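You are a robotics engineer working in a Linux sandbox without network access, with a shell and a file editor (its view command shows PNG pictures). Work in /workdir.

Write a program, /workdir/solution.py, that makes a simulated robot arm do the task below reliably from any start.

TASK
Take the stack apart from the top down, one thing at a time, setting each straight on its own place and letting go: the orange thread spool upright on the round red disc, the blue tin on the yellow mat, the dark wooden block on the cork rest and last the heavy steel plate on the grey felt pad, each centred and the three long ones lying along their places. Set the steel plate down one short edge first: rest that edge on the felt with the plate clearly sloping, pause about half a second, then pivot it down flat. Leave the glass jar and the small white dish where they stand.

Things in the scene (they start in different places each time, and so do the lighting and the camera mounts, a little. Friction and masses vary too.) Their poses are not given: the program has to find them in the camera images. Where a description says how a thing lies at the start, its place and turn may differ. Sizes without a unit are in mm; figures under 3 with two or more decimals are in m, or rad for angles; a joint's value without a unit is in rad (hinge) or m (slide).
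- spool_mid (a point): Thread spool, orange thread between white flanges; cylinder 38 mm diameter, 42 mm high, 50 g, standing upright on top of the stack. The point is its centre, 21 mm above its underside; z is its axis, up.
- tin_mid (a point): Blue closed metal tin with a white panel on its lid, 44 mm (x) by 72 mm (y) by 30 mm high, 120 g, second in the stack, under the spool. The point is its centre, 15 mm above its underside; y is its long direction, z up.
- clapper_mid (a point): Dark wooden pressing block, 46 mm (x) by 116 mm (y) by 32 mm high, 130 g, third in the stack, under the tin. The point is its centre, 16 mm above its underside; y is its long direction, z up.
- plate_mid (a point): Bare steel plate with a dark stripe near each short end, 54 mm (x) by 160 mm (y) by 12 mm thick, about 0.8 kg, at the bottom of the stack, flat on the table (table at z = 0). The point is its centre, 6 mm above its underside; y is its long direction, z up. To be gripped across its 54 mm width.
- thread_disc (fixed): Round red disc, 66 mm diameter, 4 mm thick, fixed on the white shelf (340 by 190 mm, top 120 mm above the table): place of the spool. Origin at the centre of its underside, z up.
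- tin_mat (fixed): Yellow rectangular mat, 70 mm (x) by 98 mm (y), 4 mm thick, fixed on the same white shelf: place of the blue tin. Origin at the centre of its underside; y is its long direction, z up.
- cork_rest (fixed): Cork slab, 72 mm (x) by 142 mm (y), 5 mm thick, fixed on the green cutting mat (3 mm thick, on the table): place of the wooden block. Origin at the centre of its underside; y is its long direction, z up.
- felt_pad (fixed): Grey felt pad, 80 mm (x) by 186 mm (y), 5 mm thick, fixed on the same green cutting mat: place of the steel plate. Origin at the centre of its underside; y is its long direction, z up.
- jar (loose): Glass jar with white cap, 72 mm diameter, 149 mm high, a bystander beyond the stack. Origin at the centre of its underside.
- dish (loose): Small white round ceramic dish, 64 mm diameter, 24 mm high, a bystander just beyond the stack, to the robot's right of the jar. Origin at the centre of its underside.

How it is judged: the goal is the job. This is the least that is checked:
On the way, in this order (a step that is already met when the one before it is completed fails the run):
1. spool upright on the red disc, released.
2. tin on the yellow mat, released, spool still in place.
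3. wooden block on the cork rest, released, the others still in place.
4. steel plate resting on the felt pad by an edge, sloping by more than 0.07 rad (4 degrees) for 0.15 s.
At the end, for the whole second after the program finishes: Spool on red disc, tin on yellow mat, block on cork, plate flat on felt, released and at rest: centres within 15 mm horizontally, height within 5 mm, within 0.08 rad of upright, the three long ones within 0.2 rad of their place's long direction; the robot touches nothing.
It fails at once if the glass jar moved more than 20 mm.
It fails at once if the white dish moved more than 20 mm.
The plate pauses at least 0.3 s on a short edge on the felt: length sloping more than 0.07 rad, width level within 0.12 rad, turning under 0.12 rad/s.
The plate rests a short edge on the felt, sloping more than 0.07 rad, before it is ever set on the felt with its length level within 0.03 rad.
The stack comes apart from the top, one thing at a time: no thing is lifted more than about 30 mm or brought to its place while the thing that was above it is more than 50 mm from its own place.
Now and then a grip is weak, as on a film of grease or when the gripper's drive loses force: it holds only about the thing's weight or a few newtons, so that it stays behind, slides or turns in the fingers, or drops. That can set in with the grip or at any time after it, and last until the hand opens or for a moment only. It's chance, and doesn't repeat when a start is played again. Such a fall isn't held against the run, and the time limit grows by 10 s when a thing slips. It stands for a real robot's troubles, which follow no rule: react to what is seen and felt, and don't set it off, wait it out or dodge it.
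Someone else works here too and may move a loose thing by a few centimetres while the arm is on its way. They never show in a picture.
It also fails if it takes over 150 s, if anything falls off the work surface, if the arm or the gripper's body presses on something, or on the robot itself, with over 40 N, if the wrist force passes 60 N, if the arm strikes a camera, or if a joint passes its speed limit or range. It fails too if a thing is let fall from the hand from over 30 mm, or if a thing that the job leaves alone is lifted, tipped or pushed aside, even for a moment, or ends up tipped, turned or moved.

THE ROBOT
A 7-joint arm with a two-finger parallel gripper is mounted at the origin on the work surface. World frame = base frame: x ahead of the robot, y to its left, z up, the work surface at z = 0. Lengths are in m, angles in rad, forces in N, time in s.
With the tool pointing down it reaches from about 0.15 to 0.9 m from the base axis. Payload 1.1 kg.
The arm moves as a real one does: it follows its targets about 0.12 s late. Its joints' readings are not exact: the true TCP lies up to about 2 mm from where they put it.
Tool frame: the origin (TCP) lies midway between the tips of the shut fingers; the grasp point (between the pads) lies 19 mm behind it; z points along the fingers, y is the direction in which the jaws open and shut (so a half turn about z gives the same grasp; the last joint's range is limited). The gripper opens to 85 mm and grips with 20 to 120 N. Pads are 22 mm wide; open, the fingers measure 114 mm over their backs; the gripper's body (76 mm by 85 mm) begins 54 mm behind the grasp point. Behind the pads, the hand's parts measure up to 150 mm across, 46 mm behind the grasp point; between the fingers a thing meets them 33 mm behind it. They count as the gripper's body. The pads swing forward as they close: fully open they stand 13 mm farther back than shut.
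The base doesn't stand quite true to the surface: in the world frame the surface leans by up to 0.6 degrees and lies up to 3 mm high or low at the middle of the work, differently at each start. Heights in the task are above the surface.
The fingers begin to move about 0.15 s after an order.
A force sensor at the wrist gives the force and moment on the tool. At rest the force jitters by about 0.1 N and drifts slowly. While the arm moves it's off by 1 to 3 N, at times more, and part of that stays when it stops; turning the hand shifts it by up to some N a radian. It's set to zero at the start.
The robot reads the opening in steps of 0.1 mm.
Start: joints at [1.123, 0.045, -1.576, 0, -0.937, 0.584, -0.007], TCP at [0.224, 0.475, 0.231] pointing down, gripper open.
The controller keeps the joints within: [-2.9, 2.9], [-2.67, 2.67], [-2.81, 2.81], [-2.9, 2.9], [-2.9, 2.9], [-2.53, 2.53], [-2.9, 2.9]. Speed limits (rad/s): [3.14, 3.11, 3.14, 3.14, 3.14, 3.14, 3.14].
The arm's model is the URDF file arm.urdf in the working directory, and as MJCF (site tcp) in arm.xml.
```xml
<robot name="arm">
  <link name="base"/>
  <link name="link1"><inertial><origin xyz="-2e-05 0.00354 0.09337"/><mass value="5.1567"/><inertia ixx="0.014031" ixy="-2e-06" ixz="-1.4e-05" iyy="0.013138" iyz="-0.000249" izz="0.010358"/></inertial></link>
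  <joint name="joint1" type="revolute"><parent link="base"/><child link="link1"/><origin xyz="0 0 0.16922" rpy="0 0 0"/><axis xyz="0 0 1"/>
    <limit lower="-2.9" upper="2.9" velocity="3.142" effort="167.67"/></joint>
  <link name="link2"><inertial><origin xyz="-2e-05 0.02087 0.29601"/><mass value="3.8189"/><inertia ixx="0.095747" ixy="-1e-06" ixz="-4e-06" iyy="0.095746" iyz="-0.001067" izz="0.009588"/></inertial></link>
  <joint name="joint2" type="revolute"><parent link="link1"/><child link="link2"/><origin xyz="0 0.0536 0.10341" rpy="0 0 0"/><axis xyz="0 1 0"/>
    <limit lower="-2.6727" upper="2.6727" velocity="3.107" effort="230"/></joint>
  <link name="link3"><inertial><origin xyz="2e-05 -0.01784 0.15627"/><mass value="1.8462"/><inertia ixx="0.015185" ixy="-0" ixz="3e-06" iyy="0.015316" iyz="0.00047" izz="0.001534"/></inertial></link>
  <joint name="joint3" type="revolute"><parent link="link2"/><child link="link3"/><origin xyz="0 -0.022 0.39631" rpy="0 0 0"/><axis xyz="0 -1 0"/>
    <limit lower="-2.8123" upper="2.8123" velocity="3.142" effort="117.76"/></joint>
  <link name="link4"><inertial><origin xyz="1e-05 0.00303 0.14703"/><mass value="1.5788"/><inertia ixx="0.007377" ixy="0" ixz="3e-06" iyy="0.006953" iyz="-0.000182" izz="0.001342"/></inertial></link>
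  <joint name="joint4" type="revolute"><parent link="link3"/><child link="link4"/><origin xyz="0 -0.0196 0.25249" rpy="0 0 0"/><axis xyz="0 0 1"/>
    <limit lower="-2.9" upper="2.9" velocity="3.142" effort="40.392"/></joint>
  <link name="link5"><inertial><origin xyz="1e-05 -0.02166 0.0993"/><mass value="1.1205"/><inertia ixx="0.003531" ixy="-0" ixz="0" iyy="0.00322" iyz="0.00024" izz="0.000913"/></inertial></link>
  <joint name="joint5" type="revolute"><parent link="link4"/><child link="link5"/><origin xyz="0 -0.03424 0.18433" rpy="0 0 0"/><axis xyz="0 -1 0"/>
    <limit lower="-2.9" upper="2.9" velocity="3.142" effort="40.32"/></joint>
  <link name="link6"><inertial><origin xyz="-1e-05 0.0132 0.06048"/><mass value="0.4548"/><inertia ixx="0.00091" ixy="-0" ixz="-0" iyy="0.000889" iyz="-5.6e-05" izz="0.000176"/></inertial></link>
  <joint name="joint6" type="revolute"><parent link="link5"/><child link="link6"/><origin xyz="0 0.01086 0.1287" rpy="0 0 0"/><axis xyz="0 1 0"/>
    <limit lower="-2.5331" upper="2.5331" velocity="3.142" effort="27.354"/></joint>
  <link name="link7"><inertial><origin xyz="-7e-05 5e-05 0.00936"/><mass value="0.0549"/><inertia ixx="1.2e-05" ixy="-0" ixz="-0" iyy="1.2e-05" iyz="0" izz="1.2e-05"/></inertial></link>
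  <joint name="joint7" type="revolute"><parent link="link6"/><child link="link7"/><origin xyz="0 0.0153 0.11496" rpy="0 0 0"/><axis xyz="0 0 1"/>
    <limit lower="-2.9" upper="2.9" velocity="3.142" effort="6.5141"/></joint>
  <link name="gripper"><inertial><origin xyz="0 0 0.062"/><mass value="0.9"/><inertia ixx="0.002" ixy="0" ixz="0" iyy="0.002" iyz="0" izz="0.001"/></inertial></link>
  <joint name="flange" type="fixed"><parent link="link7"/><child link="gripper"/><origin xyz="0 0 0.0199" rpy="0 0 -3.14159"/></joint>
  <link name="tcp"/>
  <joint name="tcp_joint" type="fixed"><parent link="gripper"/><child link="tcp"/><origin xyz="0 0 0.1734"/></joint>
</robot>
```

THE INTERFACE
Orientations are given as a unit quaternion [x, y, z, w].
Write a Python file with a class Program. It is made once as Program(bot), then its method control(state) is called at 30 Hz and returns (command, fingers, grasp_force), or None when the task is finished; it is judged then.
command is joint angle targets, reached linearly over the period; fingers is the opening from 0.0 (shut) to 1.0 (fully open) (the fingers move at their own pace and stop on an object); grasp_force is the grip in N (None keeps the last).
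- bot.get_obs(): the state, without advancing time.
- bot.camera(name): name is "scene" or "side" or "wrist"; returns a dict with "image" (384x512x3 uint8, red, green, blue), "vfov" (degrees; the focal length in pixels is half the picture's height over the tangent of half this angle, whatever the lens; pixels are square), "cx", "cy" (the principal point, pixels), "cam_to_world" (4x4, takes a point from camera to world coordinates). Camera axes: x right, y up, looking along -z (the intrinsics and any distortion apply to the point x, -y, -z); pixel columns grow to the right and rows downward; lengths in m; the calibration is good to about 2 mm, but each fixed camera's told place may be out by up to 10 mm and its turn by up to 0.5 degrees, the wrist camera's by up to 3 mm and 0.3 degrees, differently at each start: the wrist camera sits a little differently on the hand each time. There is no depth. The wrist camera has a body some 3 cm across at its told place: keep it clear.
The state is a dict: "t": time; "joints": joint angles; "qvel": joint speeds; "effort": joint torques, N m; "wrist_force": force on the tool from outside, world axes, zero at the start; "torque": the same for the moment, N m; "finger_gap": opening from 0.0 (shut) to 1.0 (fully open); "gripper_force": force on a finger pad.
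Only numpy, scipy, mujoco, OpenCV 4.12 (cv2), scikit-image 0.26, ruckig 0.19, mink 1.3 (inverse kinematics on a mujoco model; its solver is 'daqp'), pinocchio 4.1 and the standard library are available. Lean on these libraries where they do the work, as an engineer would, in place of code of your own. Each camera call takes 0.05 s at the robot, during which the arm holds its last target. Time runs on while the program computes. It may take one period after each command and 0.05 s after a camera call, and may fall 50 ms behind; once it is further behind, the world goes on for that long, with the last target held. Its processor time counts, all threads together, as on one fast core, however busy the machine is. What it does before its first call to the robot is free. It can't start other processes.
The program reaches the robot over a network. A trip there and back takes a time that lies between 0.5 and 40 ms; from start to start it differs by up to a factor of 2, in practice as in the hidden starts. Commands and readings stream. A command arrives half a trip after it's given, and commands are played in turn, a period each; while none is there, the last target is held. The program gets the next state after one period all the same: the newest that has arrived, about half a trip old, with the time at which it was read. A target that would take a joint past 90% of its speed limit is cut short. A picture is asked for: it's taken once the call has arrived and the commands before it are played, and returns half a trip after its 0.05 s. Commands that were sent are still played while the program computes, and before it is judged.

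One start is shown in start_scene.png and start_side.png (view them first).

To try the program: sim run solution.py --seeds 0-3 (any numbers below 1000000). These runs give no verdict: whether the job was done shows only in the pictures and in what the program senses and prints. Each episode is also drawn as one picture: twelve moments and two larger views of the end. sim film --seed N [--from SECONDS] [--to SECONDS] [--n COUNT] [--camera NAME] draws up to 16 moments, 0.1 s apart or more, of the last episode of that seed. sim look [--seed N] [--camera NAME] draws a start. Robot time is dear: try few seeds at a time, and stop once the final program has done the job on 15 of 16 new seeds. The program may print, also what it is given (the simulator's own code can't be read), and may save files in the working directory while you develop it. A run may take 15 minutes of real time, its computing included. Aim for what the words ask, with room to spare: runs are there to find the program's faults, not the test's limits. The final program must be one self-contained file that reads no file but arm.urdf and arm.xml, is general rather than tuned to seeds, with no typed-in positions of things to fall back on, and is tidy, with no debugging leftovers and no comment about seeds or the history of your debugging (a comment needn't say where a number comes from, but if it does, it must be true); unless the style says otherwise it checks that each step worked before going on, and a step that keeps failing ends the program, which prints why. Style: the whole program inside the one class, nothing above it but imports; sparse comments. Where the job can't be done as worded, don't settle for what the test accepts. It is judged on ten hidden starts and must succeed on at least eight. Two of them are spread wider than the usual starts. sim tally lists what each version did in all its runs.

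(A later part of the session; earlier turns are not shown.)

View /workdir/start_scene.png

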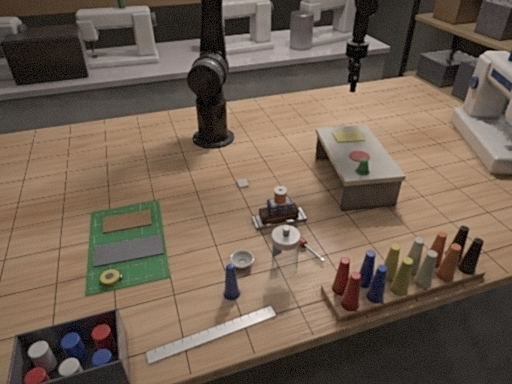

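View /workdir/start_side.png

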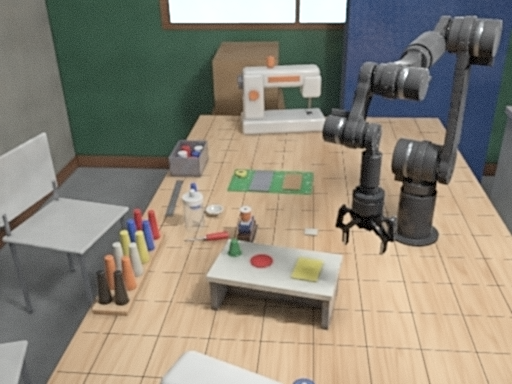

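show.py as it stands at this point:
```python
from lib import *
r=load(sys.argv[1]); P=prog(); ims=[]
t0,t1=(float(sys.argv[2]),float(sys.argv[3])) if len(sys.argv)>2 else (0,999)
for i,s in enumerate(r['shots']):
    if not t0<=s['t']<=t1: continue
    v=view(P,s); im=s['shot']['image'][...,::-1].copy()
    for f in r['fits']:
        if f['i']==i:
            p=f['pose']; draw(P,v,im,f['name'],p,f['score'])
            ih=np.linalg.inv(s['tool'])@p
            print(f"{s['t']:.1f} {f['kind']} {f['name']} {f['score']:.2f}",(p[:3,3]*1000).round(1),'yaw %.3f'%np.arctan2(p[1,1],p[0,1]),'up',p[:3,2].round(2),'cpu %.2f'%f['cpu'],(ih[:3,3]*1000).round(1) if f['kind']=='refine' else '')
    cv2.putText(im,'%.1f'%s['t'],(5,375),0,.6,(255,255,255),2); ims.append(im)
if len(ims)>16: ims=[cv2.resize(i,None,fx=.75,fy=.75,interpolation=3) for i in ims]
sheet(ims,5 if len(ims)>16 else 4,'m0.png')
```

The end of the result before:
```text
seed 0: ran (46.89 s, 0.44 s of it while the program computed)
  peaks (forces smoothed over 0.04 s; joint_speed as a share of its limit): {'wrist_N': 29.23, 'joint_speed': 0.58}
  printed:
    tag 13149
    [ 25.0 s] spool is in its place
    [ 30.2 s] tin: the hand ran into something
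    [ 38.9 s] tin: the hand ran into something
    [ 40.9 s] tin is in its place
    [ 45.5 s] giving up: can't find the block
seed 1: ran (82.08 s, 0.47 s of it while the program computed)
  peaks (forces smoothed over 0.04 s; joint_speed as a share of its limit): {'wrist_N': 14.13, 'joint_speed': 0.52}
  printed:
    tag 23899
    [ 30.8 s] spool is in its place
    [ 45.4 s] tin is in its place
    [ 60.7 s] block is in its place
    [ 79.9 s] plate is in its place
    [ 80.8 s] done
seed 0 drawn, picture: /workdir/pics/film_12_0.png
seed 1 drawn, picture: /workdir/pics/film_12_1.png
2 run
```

```bash
cd /workdir; python show.py 23899; cp m0.png m1.png; python show.py 13149
```

View /workdir/m0.png

View /workdir/m1.png

View /workdir/pics/film_12_0.png

```text
0.0 search disc 0.97 [ 560.5 -438.5  122. ] yaw 1.571 up [0. 0. 1.] cpu 0.05 
0.0 search mat 0.91 [ 430.9 -462.2  122. ] yaw 1.745 up [0. 0. 1.] cpu 0.04 
0.0 search cork 0.81 [544.8 443.1   5.5] yaw -1.613 up [0. 0. 1.] cpu 0.03 
0.0 search felt 0.84 [413.2 456.3   5.5] yaw 1.571 up [0. 0. 1.] cpu 0.03 
0.0 search shelf 0.79 [ 518.3 -452.   115. ] yaw -2.962 up [0. 0. 1.] cpu 0.02 
0.0 search cone 0.72 [ 667.2 -421.3  145. ] yaw 1.571 up [0. 0. 1.] cpu 0.08 
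2.0 search felt 0.92 [408.1 455.3   6.4] yaw 1.556 up [0. 0. 1.] cpu 0.05 
4.0 search cork 0.87 [537.8 449.    5.3] yaw -1.626 up [0. 0. 1.] cpu 0.05 
7.5 search disc 0.75 [ 551.1 -439.8  121.3] yaw 1.571 up [0. 0. 1.] cpu 0.03 
8.6 search mat 0.74 [ 419.8 -464.5  123.5] yaw 1.735 up [0. 0. 1.] cpu 0.05 
11.0 search jar 0.40 [495.3 -21.8 132. ] yaw 1.571 up [0. 0. 1.] cpu 0.03 
11.0 search dish 0.82 [687.6 -83.5  12. ] yaw 1.571 up [0. 0. 1.] cpu 0.02 
11.0 search spool 0.76 [491.3 -41.5  95. ] yaw 1.571 up [0. 0. 1.] cpu 0.04 
11.0 search tin 0.49 [490.8 -44.7  59. ] yaw 2.601 up [0. 0. 1.] cpu 0.03 
11.0 search block 0.48 [496.6 -42.1  28. ] yaw 2.614 up [0. 0. 1.] cpu 0.02 
11.0 search plate 0.68 [493.3 -44.4   6. ] yaw 2.640 up [0. 0. 1.] cpu 0.02 
13.9 search spool 0.74 [494.5 -44.1  95.6] yaw 1.571 up [0. 0. 1.] cpu 0.04 
14.7 search spool 0.73 [494.4 -43.9  95.4] yaw 1.571 up [0. 0. 1.] cpu 0.03 
17.2 refine spool 0.57 [497.3 -42.7 114.3] yaw 1.570 up [-0.   -0.13  0.99] cpu 0.02 [ -1.5  -2.8 -14. ]
21.5 refine spool 0.41 [ 551.3 -440.3  169.8] yaw -1.407 up [-0.    0.01  1.  ] cpu 0.02 [ -1.9  -2.6 -14.6]
27.5 search spool 0.43 [ 554.9 -434.4  147.5] yaw 1.571 up [0. 0. 1.] cpu 0.04 
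29.2 search spool 0.80 [ 554.4 -433.3  144.3] yaw 1.571 up [0. 0. 1.] cpu 0.05 
30.8 search spool 0.60 [ 554.3 -433.4  145.4] yaw 1.571 up [0. 0. 1.] cpu 0.04 
33.1 search tin 0.72 [490.4 -42.1  53.3] yaw 2.558 up [0. 0. 1.] cpu 0.06 
34.0 search tin 0.71 [490.  -41.5  52.3] yaw 2.583 up [0. 0. 1.] cpu 0.06 
36.3 refine tin 0.51 [491.9 -38.6  71.7] yaw 2.558 up [ 0.08 -0.05  1.  ] cpu 0.02 [-0.7 -3.8 -8.6]
40.0 refine tin 0.47 [ 420.6 -464.7  162.2] yaw 1.735 up [-0.01  0.09  1.  ] cpu 0.01 [-0.7 -4.6 -5.2]
45.4 search tin 0.77 [ 418.2 -466.1  132. ] yaw 1.727 up [0. 0. 1.] cpu 0.05 
48.0 search block 0.82 [493.4 -44.7  23.3] yaw 2.595 up [0. 0. 1.] cpu 0.06 
48.8 search block 0.78 [493.6 -45.1  24.8] yaw 2.591 up [0. 0. 1.] cpu 0.05 
51.2 refine block 0.52 [493.7 -42.2  41.4] yaw 2.595 up [-0.01  0.01  1.  ] cpu 0.01 [-1.1 -2.2 -9.5]
56.0 refine block 0.51 [537.3 450.   49.2] yaw -1.626 up [0.   0.04 1.  ] cpu 0.02 [-0.1 -2.8 -9.9]
60.7 search block 0.74 [538.2 449.1  17.8] yaw 1.514 up [0. 0. 1.] cpu 0.06 
63.9 search plate 0.83 [493.7 -48.8   5.4] yaw 2.641 up [0. 0. 1.] cpu 0.05 
64.7 search plate 0.81 [493.6 -49.    3.8] yaw 2.643 up [0. 0. 1.] cpu 0.05 
69.0 refine plate 0.69 [492.3 -50.5  23.5] yaw 2.641 up [-0.  0.  1.] cpu 0.02 [ 0.4 -2.2 -5.6]
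73.7 refine plate 0.61 [407.6 457.8  55.2] yaw 1.556 up [0.   0.18 0.98] cpu 0.02 [ 0.3 -2.7 -5.1]
79.9 search plate 0.63 [409.4 454.5  15.1] yaw 1.558 up [0. 0. 1.] cpu 0.05 
0.0 search disc 0.94 [500.8 350.4 122. ] yaw 1.571 up [0. 0. 1.] cpu 0.04 
0.0 search mat 0.87 [629.1 304.3 122. ] yaw -1.819 up [0. 0. 1.] cpu 0.04 
0.0 search cork 0.73 [ 381.1 -415.9    5.5] yaw 1.675 up [0. 0. 1.] cpu 0.04 
0.0 search felt 0.90 [ 505.2 -407.2    5.5] yaw 1.680 up [0. 0. 1.] cpu 0.04 
0.0 search shelf 0.82 [585.1 325.4 115. ] yaw 2.939 up [0. 0. 1.] cpu 0.02 
0.0 search cone 0.75 [741.8 337.3 145. ] yaw 1.571 up [0. 0. 1.] cpu 0.07 
2.0 search disc 0.97 [530.4 332.2 127.7] yaw 1.571 up [0. 0. 1.] cpu 0.04 
3.1 search mat 0.91 [653.9 289.4 129.8] yaw -1.835 up [0. 0. 1.] cpu 0.05 
6.4 search felt 0.96 [ 524.7 -410.1    5.5] yaw 1.665 up [0. 0. 1.] cpu 0.04 
8.4 search cork 0.87 [ 403.6 -417.     4.8] yaw 1.652 up [0. 0. 1.] cpu 0.04 
11.1 search jar 0.40 [541.8 -52.9 132. ] yaw 1.571 up [0. 0. 1.] cpu 0.03 
11.1 search dish 0.94 [677.1 -73.2  12. ] yaw 1.571 up [0. 0. 1.] cpu 0.03 
11.1 search spool 0.79 [521.6 -62.1  95. ] yaw 1.571 up [0. 0. 1.] cpu 0.05 
11.1 search tin 0.64 [527.4 -55.3  59. ] yaw -2.272 up [0. 0. 1.] cpu 0.02 
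11.1 search block 0.49 [529.  -58.7  28. ] yaw -2.235 up [0. 0. 1.] cpu 0.02 
11.1 search plate 0.68 [528.7 -53.    6. ] yaw -2.230 up [0. 0. 1.] cpu 0.02 
13.5 search spool 0.76 [522.7 -64.5  97.7] yaw 1.571 up [0. 0. 1.] cpu 0.04 
14.3 search spool 0.65 [521.9 -64.9  96. ] yaw 1.571 up [0. 0. 1.] cpu 0.04 
16.9 refine spool 0.50 [521.5 -66.3 116.6] yaw 2.287 up [0.11 0.1  0.99] cpu 0.03 [ -2.1   0.6 -14.2]
20.1 refine spool 0.44 [529.9 332.3 178.2] yaw 1.307 up [-0.08  0.02  1.  ] cpu 0.02 [ -2.2   0.6 -16.7]
25.0 search spool 0.71 [534.3 331.4 150.6] yaw 1.571 up [0. 0. 1.] cpu 0.04 
27.3 search tin 0.88 [525.8 -59.5  53.7] yaw -2.258 up [0. 0. 1.] cpu 0.05 
28.1 search tin 0.88 [525.4 -60.1  53.6] yaw -2.256 up [0. 0. 1.] cpu 0.05 
32.1 search tin 0.88 [524.7 -60.4  53.2] yaw -2.263 up [0. 0. 1.] cpu 0.05 
32.9 search tin 0.88 [524.2 -60.6  53.7] yaw -2.260 up [0. 0. 1.] cpu 0.06 
35.3 refine tin 0.57 [524.4 -60.8  74.8] yaw -2.263 up [0.03 0.03 1.  ] cpu 0.01 [ -0.4   0.  -11.7]
38.5 refine tin 0.57 [654.  289.  172.2] yaw -1.835 up [-0. -0.  1.] cpu 0.02 [ -0.7   0.3 -12.1]
40.9 search tin 0.78 [653.4 286.4 159.8] yaw -1.823 up [0. 0. 1.] cpu 0.05 
43.1 search block 0.30 [531.8 -58.5  28.4] yaw -2.232 up [0. 0. 1.] cpu 0.05 
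45.5 search block 0.28 [702.7 105.7  16. ] yaw -2.788 up [0. 0. 1.] cpu 0.05
```

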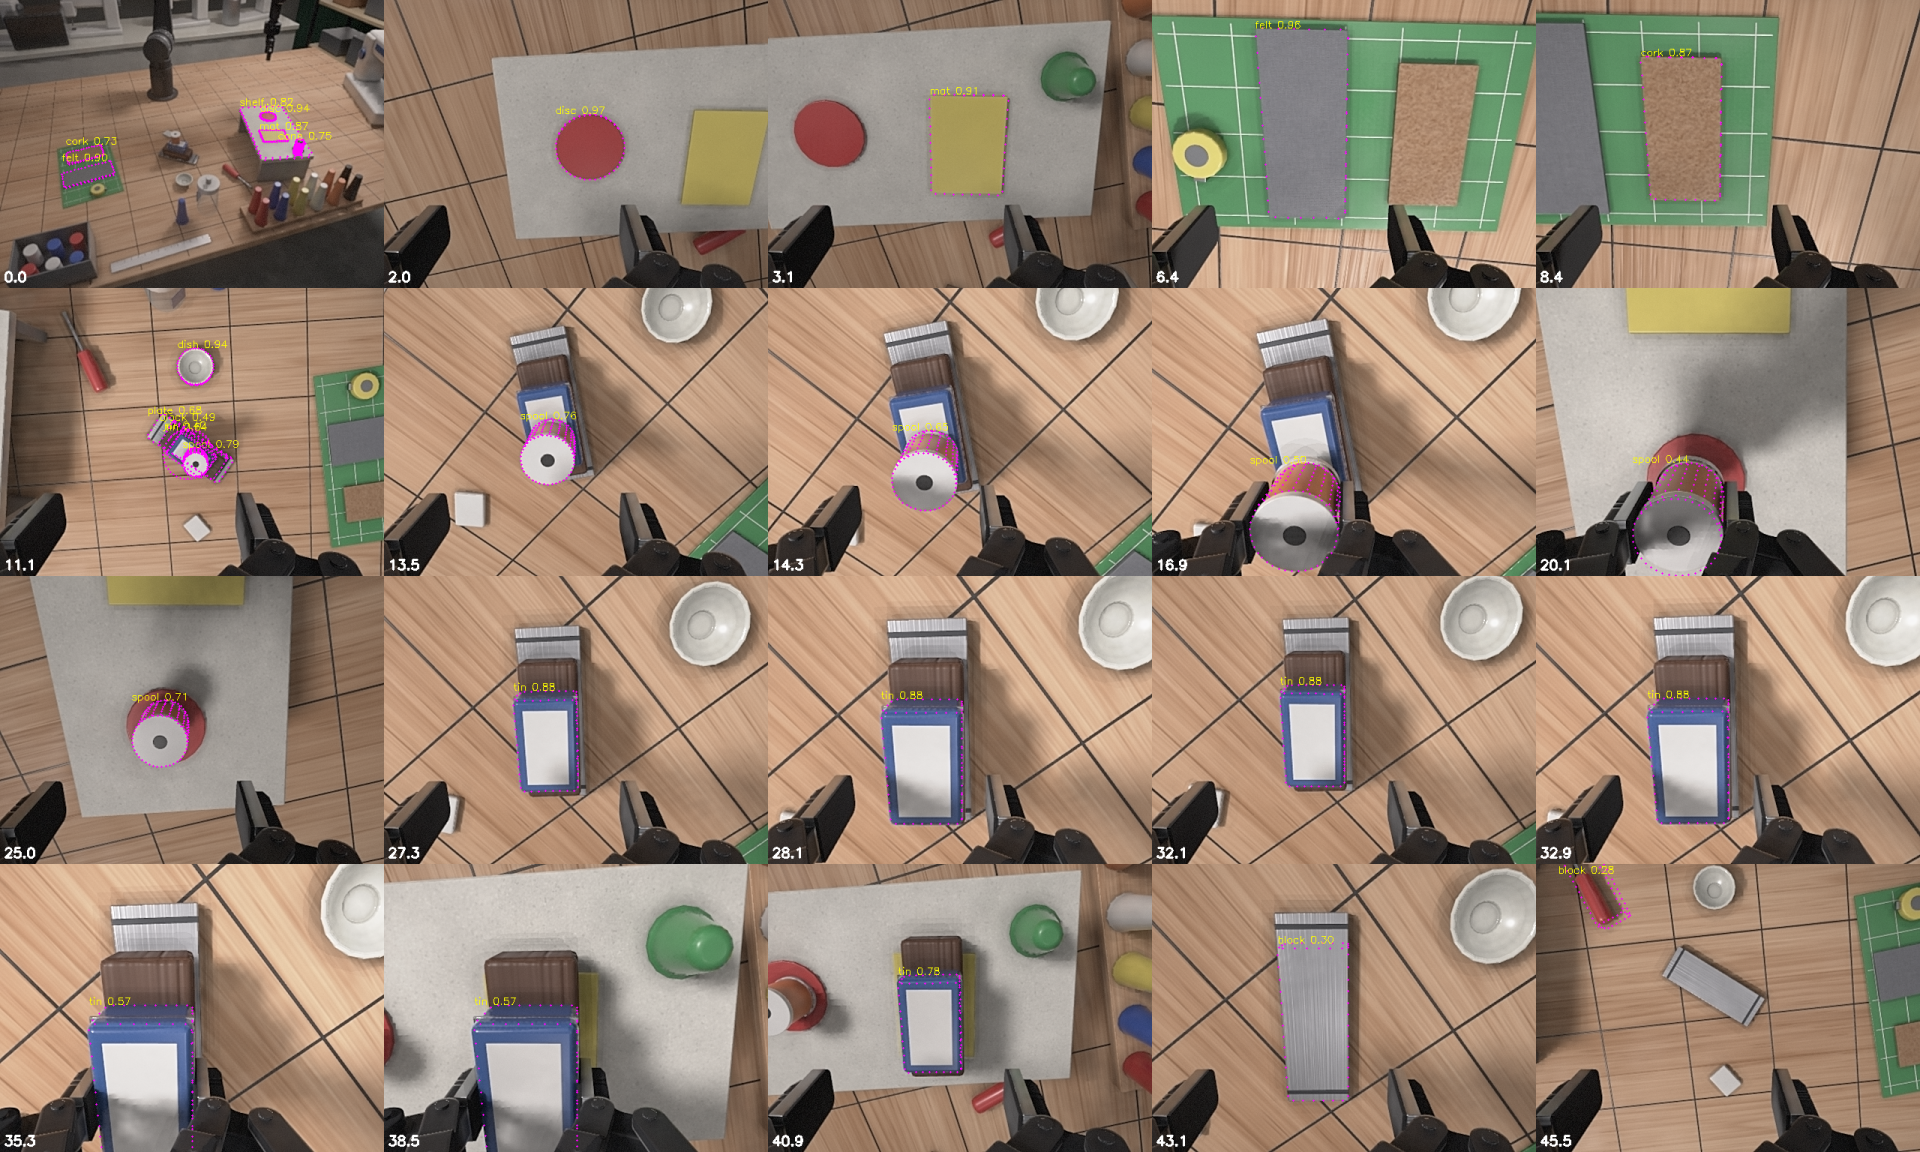

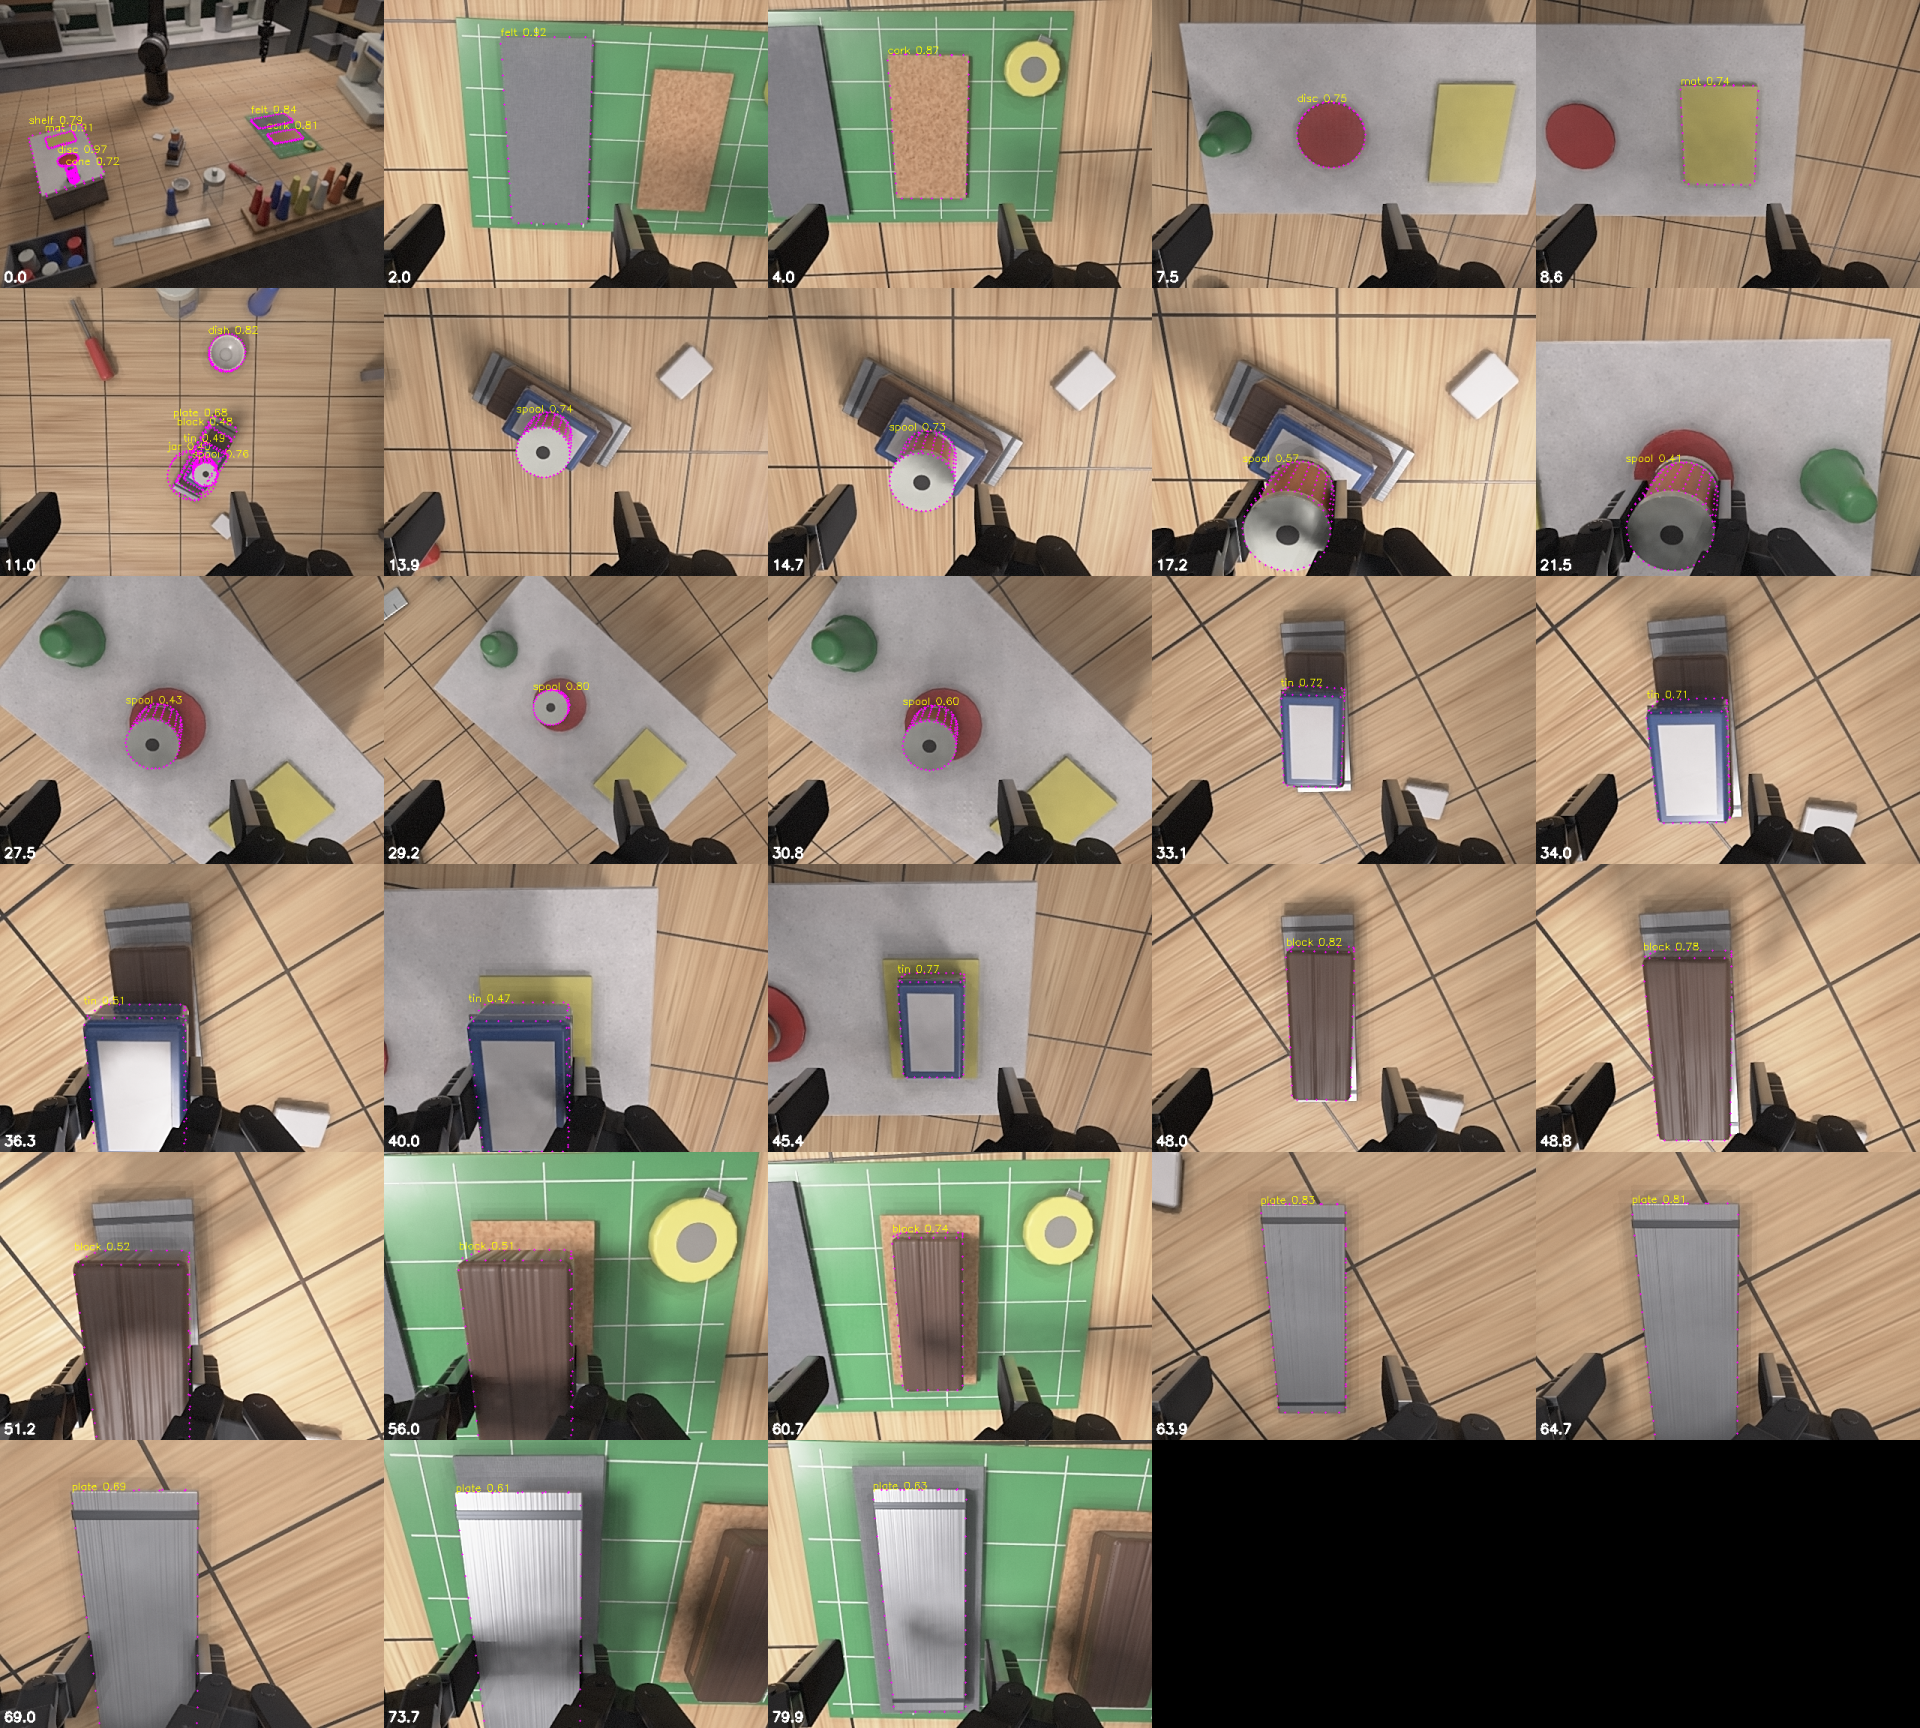

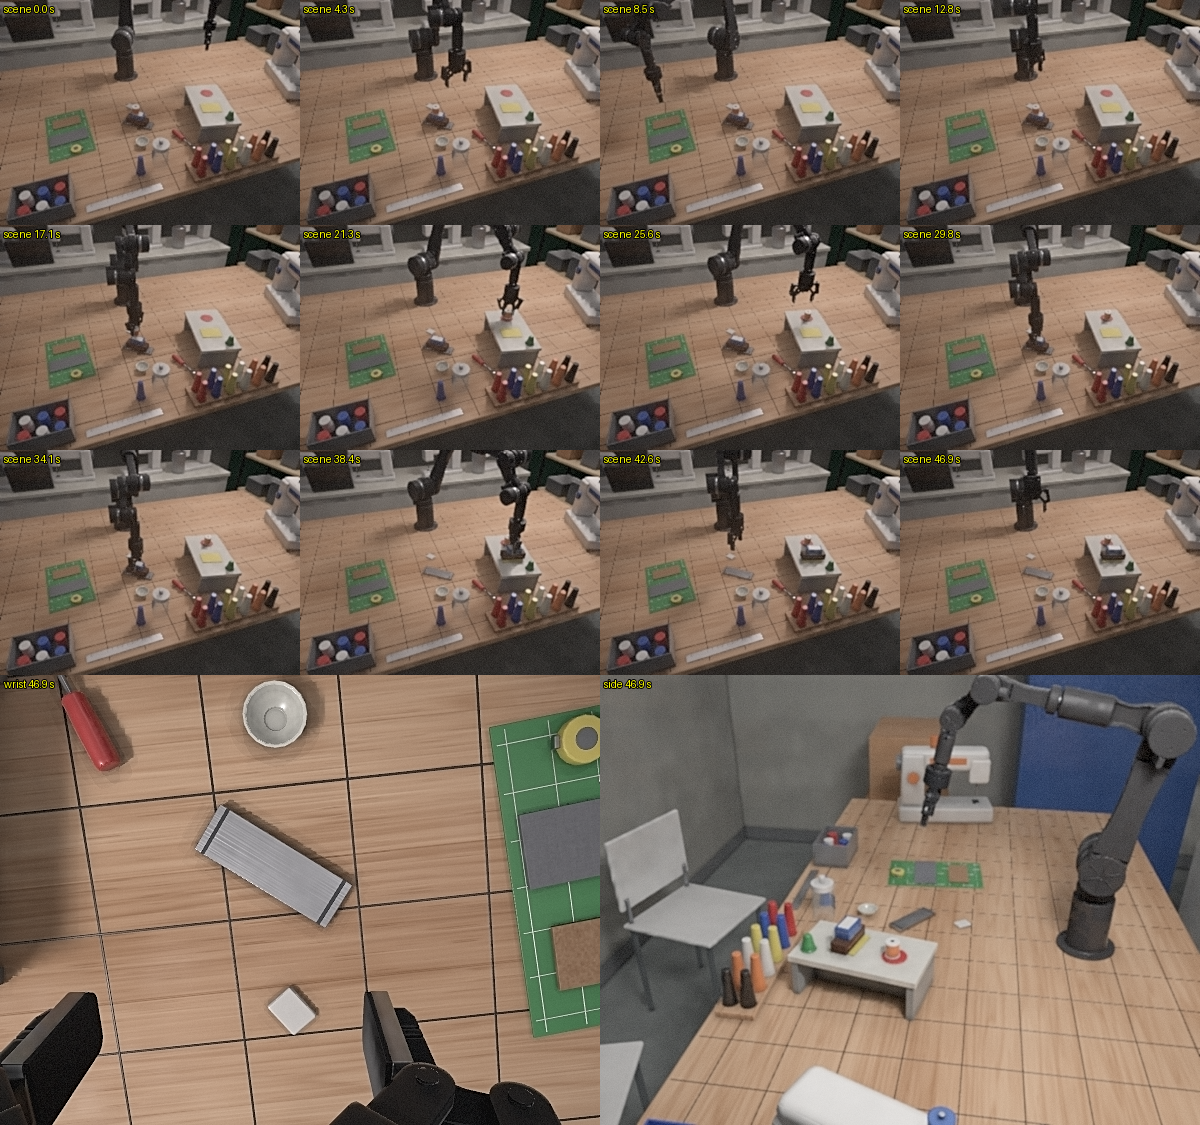

